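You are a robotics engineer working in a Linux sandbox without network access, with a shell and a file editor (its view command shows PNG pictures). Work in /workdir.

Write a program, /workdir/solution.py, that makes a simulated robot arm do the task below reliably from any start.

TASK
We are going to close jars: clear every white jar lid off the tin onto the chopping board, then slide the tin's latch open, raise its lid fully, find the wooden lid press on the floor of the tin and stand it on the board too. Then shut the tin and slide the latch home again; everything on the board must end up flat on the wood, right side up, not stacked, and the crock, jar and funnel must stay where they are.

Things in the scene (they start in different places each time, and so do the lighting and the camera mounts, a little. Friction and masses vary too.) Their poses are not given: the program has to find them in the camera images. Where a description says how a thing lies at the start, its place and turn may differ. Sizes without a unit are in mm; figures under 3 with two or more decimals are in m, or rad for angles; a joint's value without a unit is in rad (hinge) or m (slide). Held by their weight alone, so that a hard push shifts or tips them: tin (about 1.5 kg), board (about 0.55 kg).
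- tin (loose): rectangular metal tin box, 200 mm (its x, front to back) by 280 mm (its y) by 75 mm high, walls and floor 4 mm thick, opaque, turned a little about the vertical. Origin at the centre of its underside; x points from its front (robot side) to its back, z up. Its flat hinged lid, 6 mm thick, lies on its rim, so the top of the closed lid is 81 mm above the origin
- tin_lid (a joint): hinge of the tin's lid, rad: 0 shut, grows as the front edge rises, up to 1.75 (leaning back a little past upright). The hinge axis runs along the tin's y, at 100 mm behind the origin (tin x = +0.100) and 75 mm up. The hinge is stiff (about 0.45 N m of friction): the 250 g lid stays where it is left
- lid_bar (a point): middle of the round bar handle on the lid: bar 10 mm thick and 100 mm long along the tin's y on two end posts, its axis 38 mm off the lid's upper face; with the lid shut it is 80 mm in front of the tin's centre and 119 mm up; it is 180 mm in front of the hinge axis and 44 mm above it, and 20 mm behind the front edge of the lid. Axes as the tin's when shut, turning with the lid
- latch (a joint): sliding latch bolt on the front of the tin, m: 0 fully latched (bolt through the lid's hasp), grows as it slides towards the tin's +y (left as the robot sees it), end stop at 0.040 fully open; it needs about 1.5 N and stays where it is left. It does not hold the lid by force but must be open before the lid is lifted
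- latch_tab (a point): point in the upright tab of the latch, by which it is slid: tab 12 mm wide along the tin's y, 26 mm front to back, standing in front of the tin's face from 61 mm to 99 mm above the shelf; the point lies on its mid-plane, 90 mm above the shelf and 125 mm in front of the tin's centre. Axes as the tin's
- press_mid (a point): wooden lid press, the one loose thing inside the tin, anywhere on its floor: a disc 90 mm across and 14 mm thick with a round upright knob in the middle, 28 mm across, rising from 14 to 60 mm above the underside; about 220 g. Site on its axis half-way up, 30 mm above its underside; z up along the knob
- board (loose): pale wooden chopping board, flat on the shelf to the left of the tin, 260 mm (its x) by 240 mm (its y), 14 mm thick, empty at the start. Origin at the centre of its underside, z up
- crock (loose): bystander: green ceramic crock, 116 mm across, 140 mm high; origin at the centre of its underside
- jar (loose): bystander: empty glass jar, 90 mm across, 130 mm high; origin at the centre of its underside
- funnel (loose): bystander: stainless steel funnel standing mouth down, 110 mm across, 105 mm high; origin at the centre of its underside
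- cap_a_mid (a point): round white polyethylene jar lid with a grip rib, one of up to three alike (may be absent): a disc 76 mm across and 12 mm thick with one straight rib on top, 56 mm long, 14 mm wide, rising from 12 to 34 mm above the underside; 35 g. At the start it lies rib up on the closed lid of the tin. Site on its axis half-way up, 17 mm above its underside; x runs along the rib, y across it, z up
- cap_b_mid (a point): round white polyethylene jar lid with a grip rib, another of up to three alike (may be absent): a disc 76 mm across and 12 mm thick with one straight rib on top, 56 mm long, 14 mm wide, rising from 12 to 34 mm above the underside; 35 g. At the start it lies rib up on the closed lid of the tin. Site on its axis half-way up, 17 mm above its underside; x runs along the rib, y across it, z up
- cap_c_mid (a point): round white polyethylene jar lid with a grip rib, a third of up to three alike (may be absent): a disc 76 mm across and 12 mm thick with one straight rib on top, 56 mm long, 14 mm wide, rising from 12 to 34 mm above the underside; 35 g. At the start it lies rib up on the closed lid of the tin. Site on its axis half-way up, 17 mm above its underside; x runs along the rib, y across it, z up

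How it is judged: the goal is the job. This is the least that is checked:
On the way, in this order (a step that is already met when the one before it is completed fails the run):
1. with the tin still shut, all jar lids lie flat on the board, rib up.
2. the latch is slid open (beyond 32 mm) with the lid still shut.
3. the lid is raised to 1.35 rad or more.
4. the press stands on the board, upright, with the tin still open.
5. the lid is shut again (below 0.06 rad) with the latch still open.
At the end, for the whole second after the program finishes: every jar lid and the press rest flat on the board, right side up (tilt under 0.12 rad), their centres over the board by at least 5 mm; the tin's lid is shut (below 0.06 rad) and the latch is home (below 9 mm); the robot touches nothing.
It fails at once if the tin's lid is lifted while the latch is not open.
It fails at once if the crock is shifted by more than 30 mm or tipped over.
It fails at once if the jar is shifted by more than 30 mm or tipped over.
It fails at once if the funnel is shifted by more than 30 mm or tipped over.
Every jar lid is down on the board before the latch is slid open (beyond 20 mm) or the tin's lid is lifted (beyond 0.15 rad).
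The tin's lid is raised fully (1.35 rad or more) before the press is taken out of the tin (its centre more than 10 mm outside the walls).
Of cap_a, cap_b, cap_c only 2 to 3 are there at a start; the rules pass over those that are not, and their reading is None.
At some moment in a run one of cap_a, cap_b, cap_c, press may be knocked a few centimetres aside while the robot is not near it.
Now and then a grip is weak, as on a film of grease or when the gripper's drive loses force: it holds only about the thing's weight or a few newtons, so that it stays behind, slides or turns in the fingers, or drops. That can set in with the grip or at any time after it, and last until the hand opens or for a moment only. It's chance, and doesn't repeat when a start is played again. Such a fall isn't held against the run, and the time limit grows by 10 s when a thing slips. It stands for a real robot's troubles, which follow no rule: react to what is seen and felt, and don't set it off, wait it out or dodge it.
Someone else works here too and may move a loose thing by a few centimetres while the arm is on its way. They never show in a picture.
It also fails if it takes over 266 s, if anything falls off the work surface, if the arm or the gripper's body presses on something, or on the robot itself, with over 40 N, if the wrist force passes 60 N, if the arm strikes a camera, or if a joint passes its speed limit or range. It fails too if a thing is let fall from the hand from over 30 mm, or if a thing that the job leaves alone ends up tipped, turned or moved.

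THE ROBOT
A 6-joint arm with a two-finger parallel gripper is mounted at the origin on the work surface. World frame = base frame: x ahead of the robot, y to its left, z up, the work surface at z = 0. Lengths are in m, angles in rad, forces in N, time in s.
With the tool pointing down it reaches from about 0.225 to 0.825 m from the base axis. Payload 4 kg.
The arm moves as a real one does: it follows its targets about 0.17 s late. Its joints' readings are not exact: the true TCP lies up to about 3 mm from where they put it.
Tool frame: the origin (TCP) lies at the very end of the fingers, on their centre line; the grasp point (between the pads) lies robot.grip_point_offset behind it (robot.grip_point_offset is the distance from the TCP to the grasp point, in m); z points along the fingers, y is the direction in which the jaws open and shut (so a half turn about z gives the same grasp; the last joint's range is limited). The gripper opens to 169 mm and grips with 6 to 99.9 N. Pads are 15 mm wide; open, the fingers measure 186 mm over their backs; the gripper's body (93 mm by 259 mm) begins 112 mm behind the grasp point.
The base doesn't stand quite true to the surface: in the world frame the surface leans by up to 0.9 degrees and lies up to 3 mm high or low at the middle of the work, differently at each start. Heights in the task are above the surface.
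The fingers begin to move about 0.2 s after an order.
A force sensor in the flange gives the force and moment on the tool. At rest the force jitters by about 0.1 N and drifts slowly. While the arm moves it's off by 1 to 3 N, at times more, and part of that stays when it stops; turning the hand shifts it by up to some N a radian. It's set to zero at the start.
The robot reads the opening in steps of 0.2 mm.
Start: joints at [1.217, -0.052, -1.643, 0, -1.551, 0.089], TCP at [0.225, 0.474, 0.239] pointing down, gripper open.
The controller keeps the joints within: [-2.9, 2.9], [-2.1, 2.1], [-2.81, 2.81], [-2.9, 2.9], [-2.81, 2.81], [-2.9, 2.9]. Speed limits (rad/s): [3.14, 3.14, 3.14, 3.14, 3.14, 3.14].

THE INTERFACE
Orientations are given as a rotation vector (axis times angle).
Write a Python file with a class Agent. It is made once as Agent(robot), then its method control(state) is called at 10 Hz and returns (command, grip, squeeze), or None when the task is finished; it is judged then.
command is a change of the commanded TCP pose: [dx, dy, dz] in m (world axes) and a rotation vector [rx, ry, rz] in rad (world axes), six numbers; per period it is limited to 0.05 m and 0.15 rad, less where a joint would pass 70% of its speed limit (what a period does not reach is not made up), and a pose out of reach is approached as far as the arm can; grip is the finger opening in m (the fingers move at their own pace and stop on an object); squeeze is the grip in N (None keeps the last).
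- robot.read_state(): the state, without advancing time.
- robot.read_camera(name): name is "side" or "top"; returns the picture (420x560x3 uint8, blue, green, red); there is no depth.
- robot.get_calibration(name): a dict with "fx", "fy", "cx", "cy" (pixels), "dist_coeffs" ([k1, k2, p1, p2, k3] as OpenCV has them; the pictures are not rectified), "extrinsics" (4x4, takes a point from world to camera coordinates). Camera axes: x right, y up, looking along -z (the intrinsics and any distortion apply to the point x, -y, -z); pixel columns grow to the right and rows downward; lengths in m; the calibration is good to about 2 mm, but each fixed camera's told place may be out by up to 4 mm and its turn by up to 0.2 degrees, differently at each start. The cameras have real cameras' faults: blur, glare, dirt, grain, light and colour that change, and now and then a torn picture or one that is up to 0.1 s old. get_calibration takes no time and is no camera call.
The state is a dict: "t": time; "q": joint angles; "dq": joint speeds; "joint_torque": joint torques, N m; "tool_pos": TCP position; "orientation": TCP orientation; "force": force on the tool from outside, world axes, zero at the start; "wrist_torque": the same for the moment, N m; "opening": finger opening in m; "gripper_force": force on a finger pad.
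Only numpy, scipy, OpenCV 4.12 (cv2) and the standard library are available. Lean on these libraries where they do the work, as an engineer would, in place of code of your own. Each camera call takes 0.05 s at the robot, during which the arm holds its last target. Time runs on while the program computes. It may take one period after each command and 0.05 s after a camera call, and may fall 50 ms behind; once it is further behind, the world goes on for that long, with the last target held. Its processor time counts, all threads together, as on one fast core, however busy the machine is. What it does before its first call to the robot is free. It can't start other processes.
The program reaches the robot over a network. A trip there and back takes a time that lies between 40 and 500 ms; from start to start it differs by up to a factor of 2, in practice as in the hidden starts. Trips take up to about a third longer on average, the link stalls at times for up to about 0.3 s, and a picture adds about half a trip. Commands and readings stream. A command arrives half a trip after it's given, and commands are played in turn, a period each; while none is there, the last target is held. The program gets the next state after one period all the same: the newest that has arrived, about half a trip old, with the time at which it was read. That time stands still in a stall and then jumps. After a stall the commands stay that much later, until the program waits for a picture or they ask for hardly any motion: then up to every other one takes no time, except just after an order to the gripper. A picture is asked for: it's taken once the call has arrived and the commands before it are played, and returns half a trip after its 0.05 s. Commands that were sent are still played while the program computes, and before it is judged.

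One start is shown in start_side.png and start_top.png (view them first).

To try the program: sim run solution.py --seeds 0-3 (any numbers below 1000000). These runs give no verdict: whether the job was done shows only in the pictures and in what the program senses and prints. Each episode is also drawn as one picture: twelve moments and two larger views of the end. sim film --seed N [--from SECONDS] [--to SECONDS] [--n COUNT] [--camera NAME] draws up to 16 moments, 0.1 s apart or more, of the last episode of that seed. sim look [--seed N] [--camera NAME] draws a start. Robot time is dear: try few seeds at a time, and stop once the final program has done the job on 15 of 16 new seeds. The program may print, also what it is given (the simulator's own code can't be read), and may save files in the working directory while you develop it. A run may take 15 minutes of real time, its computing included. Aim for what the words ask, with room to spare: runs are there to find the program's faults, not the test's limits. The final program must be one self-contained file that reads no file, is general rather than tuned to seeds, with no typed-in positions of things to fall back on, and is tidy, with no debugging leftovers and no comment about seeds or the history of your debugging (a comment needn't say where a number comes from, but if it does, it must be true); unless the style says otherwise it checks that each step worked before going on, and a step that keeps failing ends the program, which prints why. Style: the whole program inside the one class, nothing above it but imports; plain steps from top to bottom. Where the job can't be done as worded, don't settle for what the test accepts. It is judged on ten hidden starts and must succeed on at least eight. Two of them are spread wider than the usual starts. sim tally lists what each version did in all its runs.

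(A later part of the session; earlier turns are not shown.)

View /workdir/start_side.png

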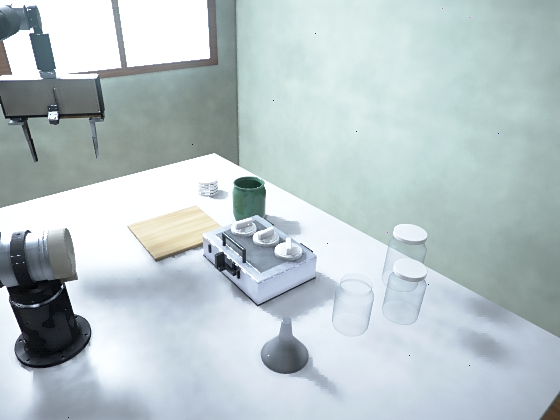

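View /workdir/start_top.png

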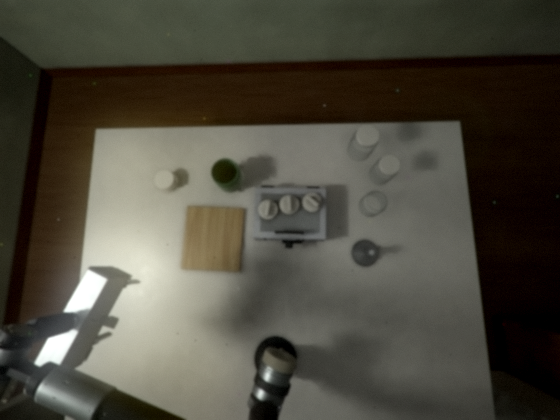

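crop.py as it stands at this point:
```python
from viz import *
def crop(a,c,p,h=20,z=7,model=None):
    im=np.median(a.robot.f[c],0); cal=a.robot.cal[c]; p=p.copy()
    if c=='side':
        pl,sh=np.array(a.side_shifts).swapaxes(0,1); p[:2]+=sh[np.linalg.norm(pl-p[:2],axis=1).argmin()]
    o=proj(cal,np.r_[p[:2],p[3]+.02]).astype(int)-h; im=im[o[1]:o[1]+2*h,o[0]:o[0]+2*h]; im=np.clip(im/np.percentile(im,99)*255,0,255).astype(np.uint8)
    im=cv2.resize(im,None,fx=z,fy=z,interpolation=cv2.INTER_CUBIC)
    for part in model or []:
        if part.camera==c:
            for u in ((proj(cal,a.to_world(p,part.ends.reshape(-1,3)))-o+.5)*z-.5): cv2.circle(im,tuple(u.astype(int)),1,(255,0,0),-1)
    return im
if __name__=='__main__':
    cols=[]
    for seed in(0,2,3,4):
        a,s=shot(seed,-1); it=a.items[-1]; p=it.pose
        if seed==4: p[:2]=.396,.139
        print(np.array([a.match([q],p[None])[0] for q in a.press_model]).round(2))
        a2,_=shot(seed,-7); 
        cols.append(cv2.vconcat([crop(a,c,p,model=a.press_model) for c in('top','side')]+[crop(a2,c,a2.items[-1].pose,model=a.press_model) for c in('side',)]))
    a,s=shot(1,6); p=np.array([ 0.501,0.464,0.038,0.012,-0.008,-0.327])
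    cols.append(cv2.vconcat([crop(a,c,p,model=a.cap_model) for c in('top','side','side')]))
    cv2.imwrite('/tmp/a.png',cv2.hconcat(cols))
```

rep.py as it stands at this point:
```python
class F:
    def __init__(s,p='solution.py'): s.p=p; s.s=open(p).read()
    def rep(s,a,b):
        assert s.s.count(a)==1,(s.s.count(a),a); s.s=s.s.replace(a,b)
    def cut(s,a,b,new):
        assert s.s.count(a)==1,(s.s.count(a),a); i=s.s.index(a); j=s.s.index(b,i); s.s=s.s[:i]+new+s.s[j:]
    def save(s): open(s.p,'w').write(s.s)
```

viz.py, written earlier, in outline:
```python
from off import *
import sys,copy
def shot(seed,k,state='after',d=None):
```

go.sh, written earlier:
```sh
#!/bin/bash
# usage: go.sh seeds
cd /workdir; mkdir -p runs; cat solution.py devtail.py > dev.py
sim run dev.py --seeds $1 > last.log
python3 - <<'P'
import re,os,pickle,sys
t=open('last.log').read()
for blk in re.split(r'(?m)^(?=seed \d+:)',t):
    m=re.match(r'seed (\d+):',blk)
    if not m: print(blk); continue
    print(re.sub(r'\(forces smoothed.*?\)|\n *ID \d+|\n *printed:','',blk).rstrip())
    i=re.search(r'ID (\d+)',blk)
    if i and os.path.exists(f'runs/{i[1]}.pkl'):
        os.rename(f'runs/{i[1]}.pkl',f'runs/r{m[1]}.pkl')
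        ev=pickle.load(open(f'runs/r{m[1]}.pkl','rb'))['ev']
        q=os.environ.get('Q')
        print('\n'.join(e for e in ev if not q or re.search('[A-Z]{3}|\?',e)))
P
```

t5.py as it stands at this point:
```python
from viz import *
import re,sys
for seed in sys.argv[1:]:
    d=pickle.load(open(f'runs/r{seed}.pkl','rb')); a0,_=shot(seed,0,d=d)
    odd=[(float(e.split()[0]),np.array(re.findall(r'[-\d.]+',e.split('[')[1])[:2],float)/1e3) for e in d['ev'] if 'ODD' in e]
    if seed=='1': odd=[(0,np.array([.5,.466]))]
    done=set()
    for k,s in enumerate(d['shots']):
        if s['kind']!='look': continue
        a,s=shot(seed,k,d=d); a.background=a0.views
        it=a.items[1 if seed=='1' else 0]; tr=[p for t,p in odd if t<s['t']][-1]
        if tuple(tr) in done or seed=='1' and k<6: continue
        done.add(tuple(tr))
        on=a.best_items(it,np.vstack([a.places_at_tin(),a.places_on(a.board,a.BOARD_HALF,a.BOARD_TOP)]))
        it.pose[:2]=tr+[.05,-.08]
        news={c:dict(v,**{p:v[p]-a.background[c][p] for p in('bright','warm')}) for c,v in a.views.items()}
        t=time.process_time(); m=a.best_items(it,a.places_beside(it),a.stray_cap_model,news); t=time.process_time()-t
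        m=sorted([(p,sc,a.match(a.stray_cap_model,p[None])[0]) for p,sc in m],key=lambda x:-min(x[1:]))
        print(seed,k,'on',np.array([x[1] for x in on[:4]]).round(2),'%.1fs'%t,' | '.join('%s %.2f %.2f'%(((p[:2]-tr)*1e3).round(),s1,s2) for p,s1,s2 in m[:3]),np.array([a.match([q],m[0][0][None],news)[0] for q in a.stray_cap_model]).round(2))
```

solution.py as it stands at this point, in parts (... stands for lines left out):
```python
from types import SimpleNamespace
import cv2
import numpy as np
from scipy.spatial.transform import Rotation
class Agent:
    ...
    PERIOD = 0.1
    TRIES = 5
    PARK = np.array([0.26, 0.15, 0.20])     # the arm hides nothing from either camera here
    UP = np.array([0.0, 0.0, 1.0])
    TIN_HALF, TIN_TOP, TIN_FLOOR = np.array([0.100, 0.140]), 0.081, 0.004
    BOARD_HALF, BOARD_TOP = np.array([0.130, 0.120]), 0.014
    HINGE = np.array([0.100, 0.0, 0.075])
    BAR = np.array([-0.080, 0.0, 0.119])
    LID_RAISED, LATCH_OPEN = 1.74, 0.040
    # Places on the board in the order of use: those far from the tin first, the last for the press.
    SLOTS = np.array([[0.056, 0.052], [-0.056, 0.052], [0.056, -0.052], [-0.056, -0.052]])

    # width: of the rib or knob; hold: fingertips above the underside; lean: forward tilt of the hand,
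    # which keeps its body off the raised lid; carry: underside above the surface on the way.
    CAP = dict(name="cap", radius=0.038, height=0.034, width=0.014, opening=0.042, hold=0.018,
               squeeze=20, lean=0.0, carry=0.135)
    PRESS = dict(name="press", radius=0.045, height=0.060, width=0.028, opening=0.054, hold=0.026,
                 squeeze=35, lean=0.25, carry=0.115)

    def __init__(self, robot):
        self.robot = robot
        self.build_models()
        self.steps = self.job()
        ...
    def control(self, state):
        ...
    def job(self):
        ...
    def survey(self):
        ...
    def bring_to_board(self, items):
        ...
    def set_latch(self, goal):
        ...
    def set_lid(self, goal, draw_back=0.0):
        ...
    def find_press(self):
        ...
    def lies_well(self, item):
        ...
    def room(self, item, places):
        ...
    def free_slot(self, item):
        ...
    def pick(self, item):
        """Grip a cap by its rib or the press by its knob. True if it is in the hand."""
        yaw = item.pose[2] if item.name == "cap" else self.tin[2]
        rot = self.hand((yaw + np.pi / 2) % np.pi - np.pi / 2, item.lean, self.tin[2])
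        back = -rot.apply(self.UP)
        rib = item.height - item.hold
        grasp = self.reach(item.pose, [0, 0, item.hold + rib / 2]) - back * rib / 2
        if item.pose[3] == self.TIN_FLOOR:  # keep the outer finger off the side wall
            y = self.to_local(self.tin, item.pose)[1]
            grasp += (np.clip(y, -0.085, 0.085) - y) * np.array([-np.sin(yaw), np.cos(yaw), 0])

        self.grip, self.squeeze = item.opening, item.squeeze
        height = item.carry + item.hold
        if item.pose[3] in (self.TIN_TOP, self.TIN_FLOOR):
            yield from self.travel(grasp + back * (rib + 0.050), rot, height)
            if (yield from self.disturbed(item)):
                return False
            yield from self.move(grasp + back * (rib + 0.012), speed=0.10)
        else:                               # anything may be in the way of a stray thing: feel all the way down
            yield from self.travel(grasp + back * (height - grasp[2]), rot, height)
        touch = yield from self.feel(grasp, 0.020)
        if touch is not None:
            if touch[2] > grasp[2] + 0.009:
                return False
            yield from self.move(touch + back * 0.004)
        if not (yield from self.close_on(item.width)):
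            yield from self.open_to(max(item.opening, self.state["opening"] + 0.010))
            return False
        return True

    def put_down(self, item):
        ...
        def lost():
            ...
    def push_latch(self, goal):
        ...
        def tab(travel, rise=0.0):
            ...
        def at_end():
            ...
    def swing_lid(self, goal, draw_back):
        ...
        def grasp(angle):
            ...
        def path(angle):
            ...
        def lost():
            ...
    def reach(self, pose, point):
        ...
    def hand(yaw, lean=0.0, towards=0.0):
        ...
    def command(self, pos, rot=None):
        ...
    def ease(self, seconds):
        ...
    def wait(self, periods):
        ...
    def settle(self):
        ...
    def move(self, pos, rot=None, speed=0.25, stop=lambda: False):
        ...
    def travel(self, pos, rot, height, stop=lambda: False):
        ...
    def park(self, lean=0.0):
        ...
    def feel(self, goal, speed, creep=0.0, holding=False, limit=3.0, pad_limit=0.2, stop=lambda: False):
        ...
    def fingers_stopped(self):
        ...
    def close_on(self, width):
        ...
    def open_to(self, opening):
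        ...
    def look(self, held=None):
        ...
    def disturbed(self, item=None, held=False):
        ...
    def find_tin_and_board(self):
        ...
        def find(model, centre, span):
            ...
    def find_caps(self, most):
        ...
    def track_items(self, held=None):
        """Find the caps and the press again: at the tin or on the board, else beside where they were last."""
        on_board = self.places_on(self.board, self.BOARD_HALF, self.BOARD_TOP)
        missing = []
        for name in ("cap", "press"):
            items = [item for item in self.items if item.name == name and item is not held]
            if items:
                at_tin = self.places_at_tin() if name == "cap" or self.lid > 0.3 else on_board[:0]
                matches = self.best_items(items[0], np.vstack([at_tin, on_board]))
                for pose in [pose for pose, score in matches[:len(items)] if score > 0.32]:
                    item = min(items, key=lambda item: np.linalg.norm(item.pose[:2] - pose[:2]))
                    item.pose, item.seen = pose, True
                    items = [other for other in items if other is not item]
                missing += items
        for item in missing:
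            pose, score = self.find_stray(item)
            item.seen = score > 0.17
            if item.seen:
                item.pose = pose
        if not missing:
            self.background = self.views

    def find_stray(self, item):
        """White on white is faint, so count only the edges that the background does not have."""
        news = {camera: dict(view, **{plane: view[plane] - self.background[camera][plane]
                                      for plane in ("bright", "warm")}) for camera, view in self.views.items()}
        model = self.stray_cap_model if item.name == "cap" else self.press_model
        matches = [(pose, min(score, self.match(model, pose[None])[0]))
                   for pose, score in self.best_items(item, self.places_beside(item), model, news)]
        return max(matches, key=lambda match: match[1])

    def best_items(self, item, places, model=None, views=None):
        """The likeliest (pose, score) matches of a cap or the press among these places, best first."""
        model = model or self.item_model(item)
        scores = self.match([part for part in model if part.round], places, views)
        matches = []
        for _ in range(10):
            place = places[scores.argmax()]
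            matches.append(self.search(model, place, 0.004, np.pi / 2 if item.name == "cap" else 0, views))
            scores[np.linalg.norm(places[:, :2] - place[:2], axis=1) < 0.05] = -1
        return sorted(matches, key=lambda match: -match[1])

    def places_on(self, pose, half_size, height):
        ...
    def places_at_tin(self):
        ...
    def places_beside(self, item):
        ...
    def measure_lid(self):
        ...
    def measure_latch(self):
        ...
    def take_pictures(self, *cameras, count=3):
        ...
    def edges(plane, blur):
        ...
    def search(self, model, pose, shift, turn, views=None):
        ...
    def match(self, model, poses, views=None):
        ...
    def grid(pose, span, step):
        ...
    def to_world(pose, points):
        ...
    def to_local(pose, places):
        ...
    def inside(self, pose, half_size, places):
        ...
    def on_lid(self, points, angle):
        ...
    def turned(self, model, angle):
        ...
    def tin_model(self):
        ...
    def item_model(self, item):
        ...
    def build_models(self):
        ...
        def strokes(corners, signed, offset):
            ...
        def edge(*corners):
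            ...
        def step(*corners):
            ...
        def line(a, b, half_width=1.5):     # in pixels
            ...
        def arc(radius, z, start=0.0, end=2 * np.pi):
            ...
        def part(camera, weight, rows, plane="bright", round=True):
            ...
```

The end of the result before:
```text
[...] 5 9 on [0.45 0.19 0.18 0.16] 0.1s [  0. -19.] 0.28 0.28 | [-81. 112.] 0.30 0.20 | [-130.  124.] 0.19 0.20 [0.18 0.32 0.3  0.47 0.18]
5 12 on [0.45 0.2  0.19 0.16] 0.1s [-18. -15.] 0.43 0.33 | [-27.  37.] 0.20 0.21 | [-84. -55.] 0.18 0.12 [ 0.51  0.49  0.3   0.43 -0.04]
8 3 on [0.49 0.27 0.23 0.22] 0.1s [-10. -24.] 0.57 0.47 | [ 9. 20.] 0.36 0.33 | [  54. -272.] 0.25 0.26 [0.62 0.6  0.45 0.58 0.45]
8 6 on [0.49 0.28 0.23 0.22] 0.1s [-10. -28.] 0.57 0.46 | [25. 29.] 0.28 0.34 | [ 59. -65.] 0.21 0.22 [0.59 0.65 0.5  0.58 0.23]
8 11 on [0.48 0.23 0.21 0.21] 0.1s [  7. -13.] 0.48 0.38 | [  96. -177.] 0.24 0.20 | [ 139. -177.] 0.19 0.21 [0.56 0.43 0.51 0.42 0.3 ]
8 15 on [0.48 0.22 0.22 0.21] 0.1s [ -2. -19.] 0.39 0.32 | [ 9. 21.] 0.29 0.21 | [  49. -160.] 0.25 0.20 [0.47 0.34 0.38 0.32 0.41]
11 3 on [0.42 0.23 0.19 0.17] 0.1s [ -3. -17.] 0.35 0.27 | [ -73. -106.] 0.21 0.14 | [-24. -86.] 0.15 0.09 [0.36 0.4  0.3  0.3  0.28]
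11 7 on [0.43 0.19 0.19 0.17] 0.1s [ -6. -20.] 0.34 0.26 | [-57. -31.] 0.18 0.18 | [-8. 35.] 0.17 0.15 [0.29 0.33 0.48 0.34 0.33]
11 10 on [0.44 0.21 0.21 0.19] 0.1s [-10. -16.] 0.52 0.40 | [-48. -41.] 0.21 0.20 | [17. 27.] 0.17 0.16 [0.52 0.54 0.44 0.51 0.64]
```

```bash
cd /workdir; cat > t6.py <<'E'
from crop import *
cols=[]
for seed,k,tr in((5,3,(.289,.288)),(5,6,(.539,.350)),(8,6,(.639,.382)),(8,11,(.386,.255)),(11,3,(.273,.204))):
    a,s=shot(seed,k); a.background=shot(seed,0)[0].views; it=a.items[0]; it.pose[:2]=tr
    p,sc=a.find_stray(it)
    news={c:dict(v,**{p:v[p]-a.background[c][p] for p in('bright','warm')}) for c,v in a.views.items()}
    pl=a.places_beside(it); q=pl[np.linalg.norm(pl[:,:2]-tr,axis=1).argmin()]; q,s2=a.search(a.cap_model,q,.004,np.pi/2,news)
    print(p,q); 
    for x in(p,q): print('   ',np.array([a.match([m],x[None],news)[0] for m in a.cap_model[:1]+a.stray_cap_model]).round(2))
    cols.append(cv2.vconcat([crop(a,c,x,model=a.cap_model[:2]) for x in(p,q) for c in('top','side')]))
cv2.imwrite('/tmp/a.png',cv2.hconcat(cols))
E
python3 t6.py
```

View /tmp/a.png

```text
[ 0.302  0.278  0.275  0.007  0.197 -0.013] [0.291 0.291 0.3   0.    0.    0.   ]
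    [-0.47  0.34  0.4   0.48  0.48  0.06]
    [0.05 0.1  0.35 0.4  0.48 0.24]
[ 0.532  0.334 -0.138  0.012 -0.02  -0.303] [ 0.539  0.343 -0.275  0.008 -0.015 -0.223]
    [-0.59  0.47  0.54  0.75  0.53  0.33]
    [-0.02  0.18  0.46  0.66  0.62  0.53]
[ 0.63   0.354 -0.7    0.013 -0.003 -0.337] [ 0.64   0.374 -0.725  0.008 -0.002 -0.213]
    [-0.81  0.58  0.65  0.51  0.61  0.21]
    [0.08 0.1  0.42 0.78 0.25 0.05]
[0.393 0.242 1.15  0.    0.    0.   ] [0.388 0.258 0.888 0.    0.    0.   ]
    [-0.81  0.56  0.43  0.51  0.42  0.3 ]
    [0.15 0.3  0.32 0.41 0.29 0.23]
[0.271 0.187 0.8   0.    0.    0.   ] [0.271 0.204 0.65  0.    0.    0.   ]
    [-0.53  0.36  0.4   0.3   0.3   0.28]
    [-0.15  0.07  0.38  0.17  0.58  0.31]
```

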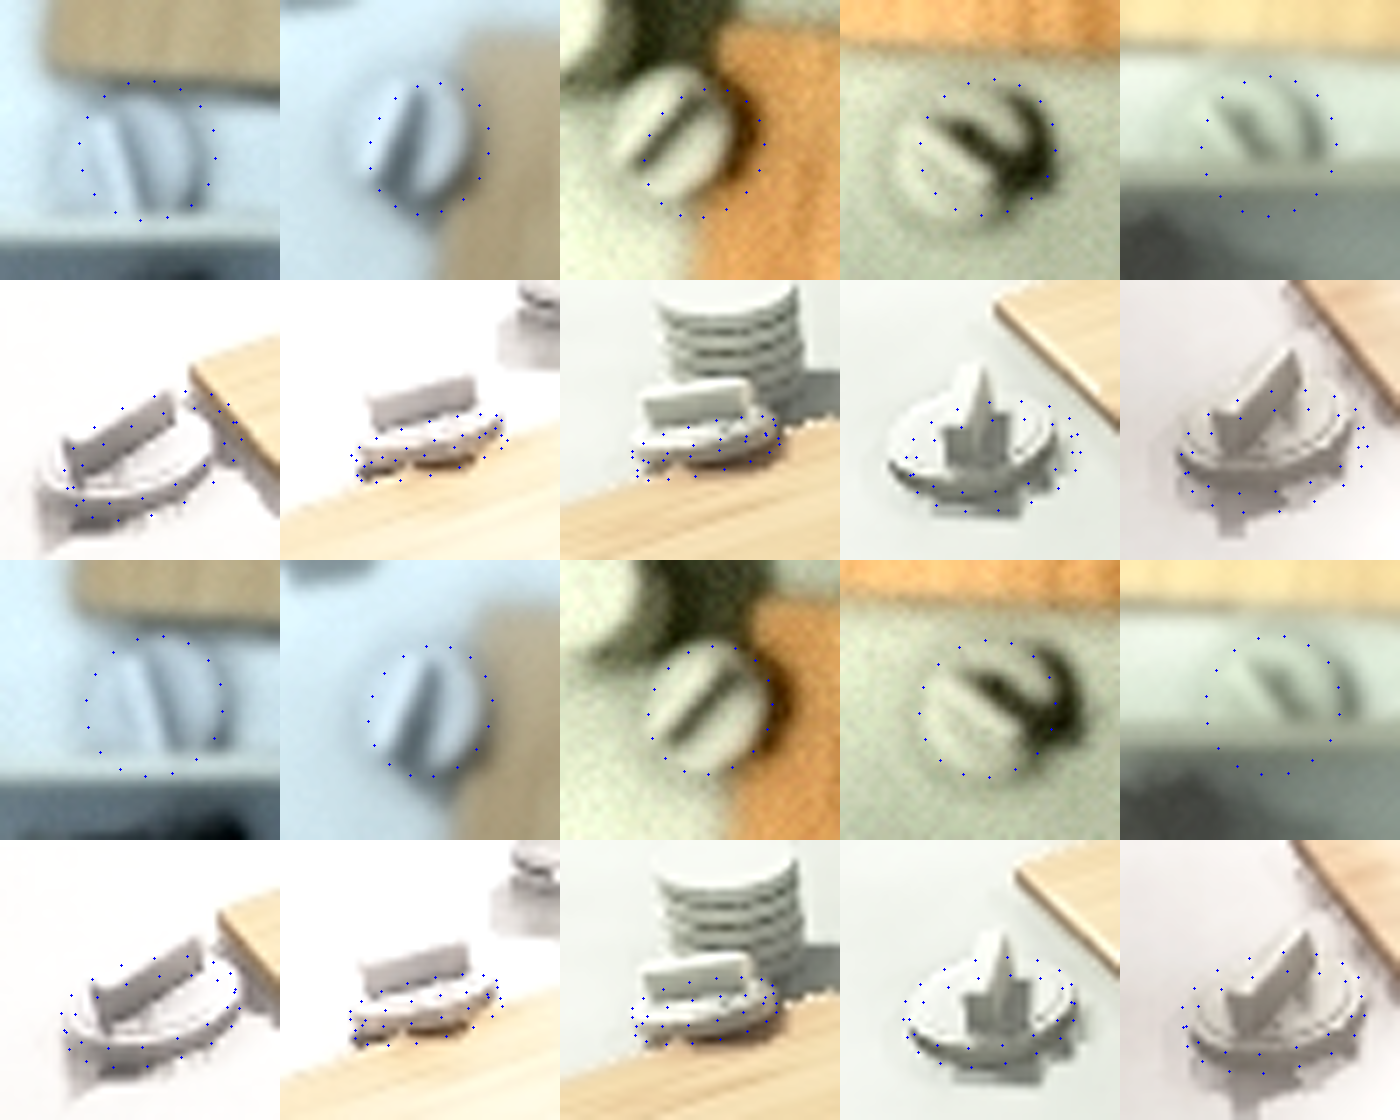

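```bash
cd /workdir; python3 - <<'E'
from rep import F
f=F()
f.cut("    def find_stray","    def best_items",'''    def find_stray(self, item):
        """White on white is faint: spot the thing with its shadow among the edges that the background
        does not have, then tell it from the shadow."""
        news = {camera: dict(view, **{plane: view[plane] - self.background[camera][plane]
                                      for plane in ("bright", "warm")}) for camera, view in self.views.items()}
        model = self.stray_cap_model if item.name == "cap" else self.press_model
        places = self.places_beside(item)
        matches = [(pose, min(score, self.match(model, pose[None])[0]))
                   for pose, score in self.best_items(item, places, model, news)]
        spot, score = max(matches, key=lambda match: match[1])
        near = places[np.linalg.norm(places[:, :2] - spot[:2], axis=1) < 0.030]
        poses = np.vstack([near + [0, 0, turn, 0, 0, 0] for turn in spot[2] + np.arange(-0.4, 0.41, 0.1)])
        return poses[self.match(self.item_model(item), poses).argmax()], score

''')
f.rep("item.seen = score > 0.17","item.seen = score > 0.20")
f.save()
E
cat > t5.py <<'E'
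from viz import *
import re,sys
for seed in sys.argv[1:]:
    d=pickle.load(open(f'runs/r{seed}.pkl','rb')); a0,_=shot(seed,0,d=d); a0.find_tin_and_board()
    odd=[(float(e.split()[0]),np.array(re.findall(r'[-\d.]+',e.split('[')[1])[:2],float)/1e3) for e in d['ev'] if 'ODD' in e]
    if seed=='1': odd=[(0,np.array([.5,.466]))]
    done=set()
    for k,s in enumerate(d['shots']):
        if s['kind']!='look' or seed=='1' and k<6: continue
        a,s=shot(seed,k,d=d); a.background=a0.views; a.side_shifts=a0.side_shifts
        it=a.items[1 if seed=='1' else 0]; tr=[p for t,p in odd if t<s['t']][-1]
        if tuple(tr) in done : continue
        done.add(tuple(tr)); old=it.pose.copy()
        it.pose[:2]=tr+[.05,-.08]
        p,sc=a.find_stray(it); print(seed,k,((p[:2]-tr)*1e3).round(),round(np.degrees(p[2])),round(sc,2),'old',((old[:2]-tr)*1e3).round(),round(np.degrees(old[2])))
a0,_=shot(4,0);a0.find_tin_and_board();a,_=shot(4,16);a.side_shifts=a0.side_shifts
for p in([.39,.122],[.396,.137]):
    q,sc=a.search(a.press_model,np.r_[p,0,.014,0,0],.002,0); print(q,sc,np.array([a.match([m],q[None])[0] for m in a.press_model]).round(2))
E
python3 t5.py 1 5 8 11
```

```text
1 6 [ 2. -4.] 27 0.28 old [ 39. -61.] -5
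5 3 [2. 4.] 15 0.34 old [3. 4.] 16
5 6 [2. 0.] -31 0.48 old [ 1. -2.] -18
5 9 [2. 0.] 26 0.28 old [12.  6.] 22
5 12 [-6.  0.] 13 0.33 old [-7.  1.] 13
8 3 [ 2. -4.] -24 0.47 old [-0. -3.] -29
8 6 [ 2. -4.] -36 0.46 old [ 1. -6.] -31
8 11 [2. 4.] 54 0.38 old [134.  -2.] -31
8 15 [2. 8.] -55 0.32 old [4. 6.] -52
11 3 [-2.  0.] 40 0.27 old [124.  -7.] -29
11 7 [-2. -4.] 50 0.26 old [-0. -2.] 47
11 10 [-2.  0.] -42 0.4 old [  -7. -124.] 47
[0.39  0.122 0.    0.014 0.    0.   ] 0.47290945 [0.37 0.47 0.54 0.36 0.44 0.77]
[0.396 0.136 0.    0.014 0.    0.   ] 0.39387134 [0.06 0.12 0.52 0.36 0.53 0.81]
```

```bash
cd /workdir; python3 - <<'E'
from rep import F
f=F()
f.rep("opening=0.054, hold=0.026","opening=0.076, hold=0.026")
f.rep("""        if item.pose[3] == self.TIN_FLOOR:  # keep the outer finger off the side wall
""","""        opening = item.opening
        if item.pose[3] == self.TIN_FLOOR:  # keep the outer finger off the side wall
            opening = 0.054
""")
f.rep("self.grip, self.squeeze = item.opening, item.squeeze","self.grip, self.squeeze = opening, item.squeeze")
f.rep("""self.open_to(max(item.opening, self.state["opening"] + 0.010))""","""self.open_to(max(opening, self.state["opening"] + 0.010))""")
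f.save()
E
./go.sh 32-35
```

```text

seed 32: ran (149.62 s, 4.42 s of it while the program computed)
  peaks : {'wrist_N': 13.56, 'joint_speed': 0.51}; upsets: ['press knocked at 19.1 s']
    Done.
2.1 survey 0 tin (572 -115 -3 0) board (525 249 1 0) lid 0.00 latch -0 c(582 -169 -63 81) c(588 -32 81 81)
10.9   grip 13.8 20.0N 
19.1   touch put from goal [ 1.4  0.2 13.3] op 13.8
25.0 look 3 tin (572 -115 -2 0) board (525 249 1 0) lid 0.00 latch 3 c(582 -169 -63 81) c(578 309 -7 14)
32.1   grip 14.0 19.8N 
40.4   touch put from goal [-0.5 -0.4 10.6] op 14.0
45.9 look 6 tin (572 -115 -2 0) board (525 248 1 0) lid 0.00 latch 1 c(471 307 6 14) c(578 309 -7 14)
56.3   touch latch from goal [ -1.3 -14.1  -0.9] op 44.0
61.4 look 8 tin (572 -114 -3 0) board (525 249 1 0) lid 0.00 latch 38 c(470 306 7 14) c(578 309 -10 14)
70.7   touch lid from goal [-13.8   1.3  -2.4] op 40.0
72.2   grip 9.8 6.0N 
81.0   bias [-2.   0.1  0. ] shift [4. 2.]
85.5 look 10 tin (571 -116 -2 0) board (525 249 1 0) lid 1.74 latch 40 c(470 307 6 14) c(578 309 -7 14)
93.4   grip 27.3 35.0N 
101.2   touch put from goal [-0.1  0.3 11.2] op 27.3
106.7 look 13 tin (570 -116 -2 0) board (525 248 1 0) lid 1.74 latch 40 c(471 308 -3 14) c(578 309 -9 14) p(463 197 0 14)
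115.2   grip 9.8 6.0N 
125.0   touch lid from goal [ 4.1 -0.6 19.3] op 8.9
126.8   bias [-2.   0.1  0. ] shift [4. 2.]
131.7 look 15 tin (570 -116 -3 0) board (525 249 1 0) lid 0.00 latch 38 c(471 308 -3 14) c(578 309 -7 14) p(463 196 0 14)
143.0   touch latch from goal [-0.3  5.6 -1. ] op 44.0
148.2 look 17 tin (570 -117 -2 0) board (525 249 1 0) lid 0.00 latch -1 c(471 308 -2 14) c(578 309 -7 14) p(462 196 0 14)
seed 33: ran (170.13 s, 5.19 s of it while the program computed)
  peaks : {'wrist_N': 14.31, 'joint_speed': 0.55}; upsets: ['board was moved 18 mm at 11.7 s', 'cap_b knocked at 47.3 s']
    Done.
2.1 survey 0 tin (537 -134 -3 0) board (470 198 1 0) lid 0.00 latch -0 c(548 -188 -47 81) c(532 -63 5 81)
10.2   grip 13.8 19.8N 
13.9 DISTURBED 2
18.2 look 3 tin (537 -134 -3 0) board (487 200 0 0) lid 0.00 latch 1 c(548 -188 -48 81) c(532 -63 5 81)
24.3   touch look from goal [-0.3 -0.1 11. ] op 13.8
29.8 look 5 tin (537 -134 -3 0) board (487 200 1 0) lid 0.00 latch 1 c(548 -188 -48 81) c(537 254 -3 14)
36.7   grip 14.0 19.5N 
44.8   touch put from goal [-0.3 -0.1 11.3] op 14.0
49.9 look 8 tin (537 -134 -3 0) board (487 202 1 0) lid 0.00 latch 1 c(368 283 -8 14) c(537 254 -3 14)
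58.8   grip 14.4 18.9N 
65.6   touch put from goal [-0.7 -0.5 10.6] op 14.4
70.6 look 10 tin (537 -134 -3 0) board (487 202 1 0) lid 0.00 latch 1 c(430 256 4 14) c(537 254 -3 14)
81.5   touch latch from goal [-1.3 -8.6 -0.8] op 44.0
86.4 look 12 tin (537 -134 -3 0) board (487 201 1 0) lid 0.00 latch 38 c(429 256 1 14) c(537 254 -3 14)
95.2   touch lid from goal [-15.6   1.4  -2.6] op 40.0
96.7   grip 9.8 6.0N 
104.5   bias [-3.8  0.2  0. ] shift [-6. -2.]
108.8 look 14 tin (532 -134 -3 0) board (487 202 1 0) lid 1.75 latch 39 c(430 256 6 14) c(537 254 -4 14)
116.3   grip 27.3 35.0N 
123.9   touch put from goal [ 0.2  0.2 11.8] op 27.3
128.9 look 17 tin (532 -134 -3 0) board (487 202 1 0) lid 1.75 latch 39 c(430 256 6 14) c(537 254 -3 14) p(425 147 0 14)
137.3   grip 9.8 6.0N 
146.4   touch lid from goal [ 4.3 -0.4 22.2] op 9.5
148.1   bias [-3.8  0.2  0. ] shift [-6. -2.]
152.6 look 19 tin (532 -134 -3 0) board (487 202 1 0) lid 0.00 latch 40 c(429 257 3 14) c(537 254 -3 14) p(425 147 0 14)
163.3   touch latch from goal [ 0.1 12.3 -1.2] op 44.0
168.8 look 21 tin (533 -135 -3 0) board (487 202 1 0) lid 0.00 latch -1 c(430 256 6 14) c(537 254 -3 14) p(425 147 0 14)
seed 34: ran (145.51 s, 4.56 s of it while the program computed)
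  peaks : {'wrist_N': 14.5, 'joint_speed': 0.51}
    Stopped: the lid stays at 0.50 rad, not 1.74 rad.
2.0 survey 0 tin (577 -95 2 0) board (526 241 4 0) lid 0.00 latch 2 c(575 -64 70 81) c(612 -172 -21 81)
10.6   grip 13.8 20.0N 
18.5   touch put from goal [ 2.2 -0.7 13.4] op 13.8
24.9 look 3 tin (577 -95 2 0) board (526 242 4 0) lid 0.05 latch 3 c(581 294 4 14) c(612 -172 -21 81)
32.1   grip 13.8 19.9N 
40.1   touch put from goal [-0.7 -0.1 13.5] op 13.8
45.8 look 6 tin (577 -95 2 0) board (526 243 4 0) lid 0.05 latch 3 c(581 294 4 14) c(465 290 0 14)
57.3   touch latch from goal [-0.8 -6.7 -1.1] op 44.0
62.8 look 8 tin (577 -94 2 0) board (526 243 4 0) lid 0.05 latch 38 c(581 294 4 14) c(465 290 1 14)
70.5   grip 9.8 6.0N 
79.2   bias [0. 0. 0.] shift [-3.5  0.5]
84.0 look 10 tin (638 -96 4 0) board (527 243 4 0) lid 1.38 latch 30 c(581 294 4 14) c(465 290 1 14)
92.0   grip 9.5 6.0N 
96.2   bias [0. 0. 0.] shift [-3.5  0.5]
101.1 look 12 tin (691 -96 3 0) board (527 243 4 0) lid 0.50 latch 24 c(581 294 4 14) c(465 290 1 14)
108.8   grip 0.4 0.0N BAD
108.8   LOST lid
110.6   bias [0. 0. 0.] shift [-3.5  0.5]
115.3 look 14 tin (692 -96 3 0) board (527 243 4 0) lid 0.50 latch 30 c(581 294 4 14) c(465 290 1 14)
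123.3   grip 0.4 0.0N BAD
123.3   LOST lid
125.1   bias [0. 0. 0.] shift [-3.5  0.5]
129.7 look 16 tin (692 -96 3 0) board (527 243 4 0) lid 0.50 latch 28 c(581 294 4 14) c(465 290 1 14)
137.6   grip 0.4 0.0N BAD
137.6   LOST lid
139.4   bias [0. 0. 0.] shift [-3.5  0.5]
144.1 look 18 tin (691 -96 3 0) board (527 243 4 0) lid 0.50 latch 34 c(581 294 4 14) c(465 290 1 14)
seed 35: ran (180.62 s, 6.08 s of it while the program computed)
  peaks : {'wrist_N': 11.6, 'joint_speed': 0.56}; upsets: ['board was moved 22 mm at 4.3 s']
    Done.
seed 32 drawn, picture: /workdir/pics/film_47_32.png
seed 33 drawn, picture: /workdir/pics/film_47_33.png
seed 34 drawn, picture: /workdir/pics/film_47_34.png
seed 35 drawn, picture: /workdir/pics/film_47_35.png
4 run
2.1 survey 0 tin (568 -160 6 0) board (480 163 4 0) lid 0.00 latch -0 c(546 -165 -42 81) c(594 -71 -54 81) c(620 -235 -20 81)
10.6   grip 14.2 18.8N 
14.3 DISTURBED 2
19.1 look 3 tin (568 -160 6 0) board (483 140 4 0) lid 0.00 latch 1 c(546 -162 -45 81) c(594 -71 -54 81) c(618 -236 -14 81)
24.4   touch look from goal [-0.3  0.2 15.3] op 14.2
30.0 look 5 tin (568 -160 6 0) board (483 141 4 0) lid 0.00 latch 1 c(546 -166 -45 81) c(534 198 -1 14) c(620 -234 -18 81)
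36.7   grip 13.8 19.9N 
44.0   touch put from goal [-0.5 -0.2 14.3] op 13.8
49.1 look 8 tin (568 -160 6 0) board (483 142 4 0) lid 0.00 latch 1 c(422 191 3 14) c(534 198 -1 14) c(618 -236 -13 81)
52.4 DISTURBED 9
52.4 PICK FAILED
57.4 look 10 tin (568 -160 6 0) board (483 142 4 0) lid 0.00 latch 1 c(422 191 3 14) c(534 198 -1 14) c(620 -235 -20 81)
63.9   grip 13.8 20.0N 
71.2   touch put from goal [-0.3  0.5 14. ] op 13.8
76.8 look 13 tin (568 -160 6 0) board (484 142 4 0) lid 0.00 latch 1 c(422 191 3 14) c(534 199 -2 14) c(547 97 8 14)
88.2   touch latch from goal [ 0.2 -7.1 -0.5] op 44.0
93.4 look 15 tin (568 -160 6 0) board (483 141 4 0) lid 0.00 latch 39 c(422 191 3 14) c(534 198 -1 14) c(545 96 9 14)
102.9   touch lid from goal [-15.2  -0.9  -2.5] op 40.0
104.6   grip 9.8 6.0N 
112.5   bias [-3.4 -0.4  0. ] shift [-7. -1.]
117.2 look 17 tin (564 -159 6 0) board (483 142 4 0) lid 1.75 latch 40 c(424 195 0 14) c(534 198 -1 14) c(545 96 9 14)
125.1   grip 27.3 35.0N 
132.4   touch put from goal [-0.   0.2 13.5] op 27.3
137.7 look 20 tin (564 -159 6 0) board (483 142 4 0) lid 1.75 latch 39 c(422 192 5 14) c(534 199 -1 14) c(547 97 6 14) p(427 81 0 14)
146.5   grip 9.8 6.0N 
156.1   touch lid from goal [ 4.1  0.4 20.2] op 9.3
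157.9   bias [-3.4 -0.4  0. ] shift [-7. -1.]
163.0 look 22 tin (564 -160 6 0) board (483 142 4 0) lid 0.00 latch 39 c(422 192 5 14) c(534 199 -1 14) c(548 98 8 14) p(427 83 0 14)
173.7   touch latch from goal [-2.1 12.1 -1.2] op 44.0
179.2 look 24 tin (564 -160 7 0) board (483 142 4 0) lid 0.00 latch -0 c(422 192 5 14) c(534 199 -2 14) c(548 98 8 14) p(427 83 0 14)
```

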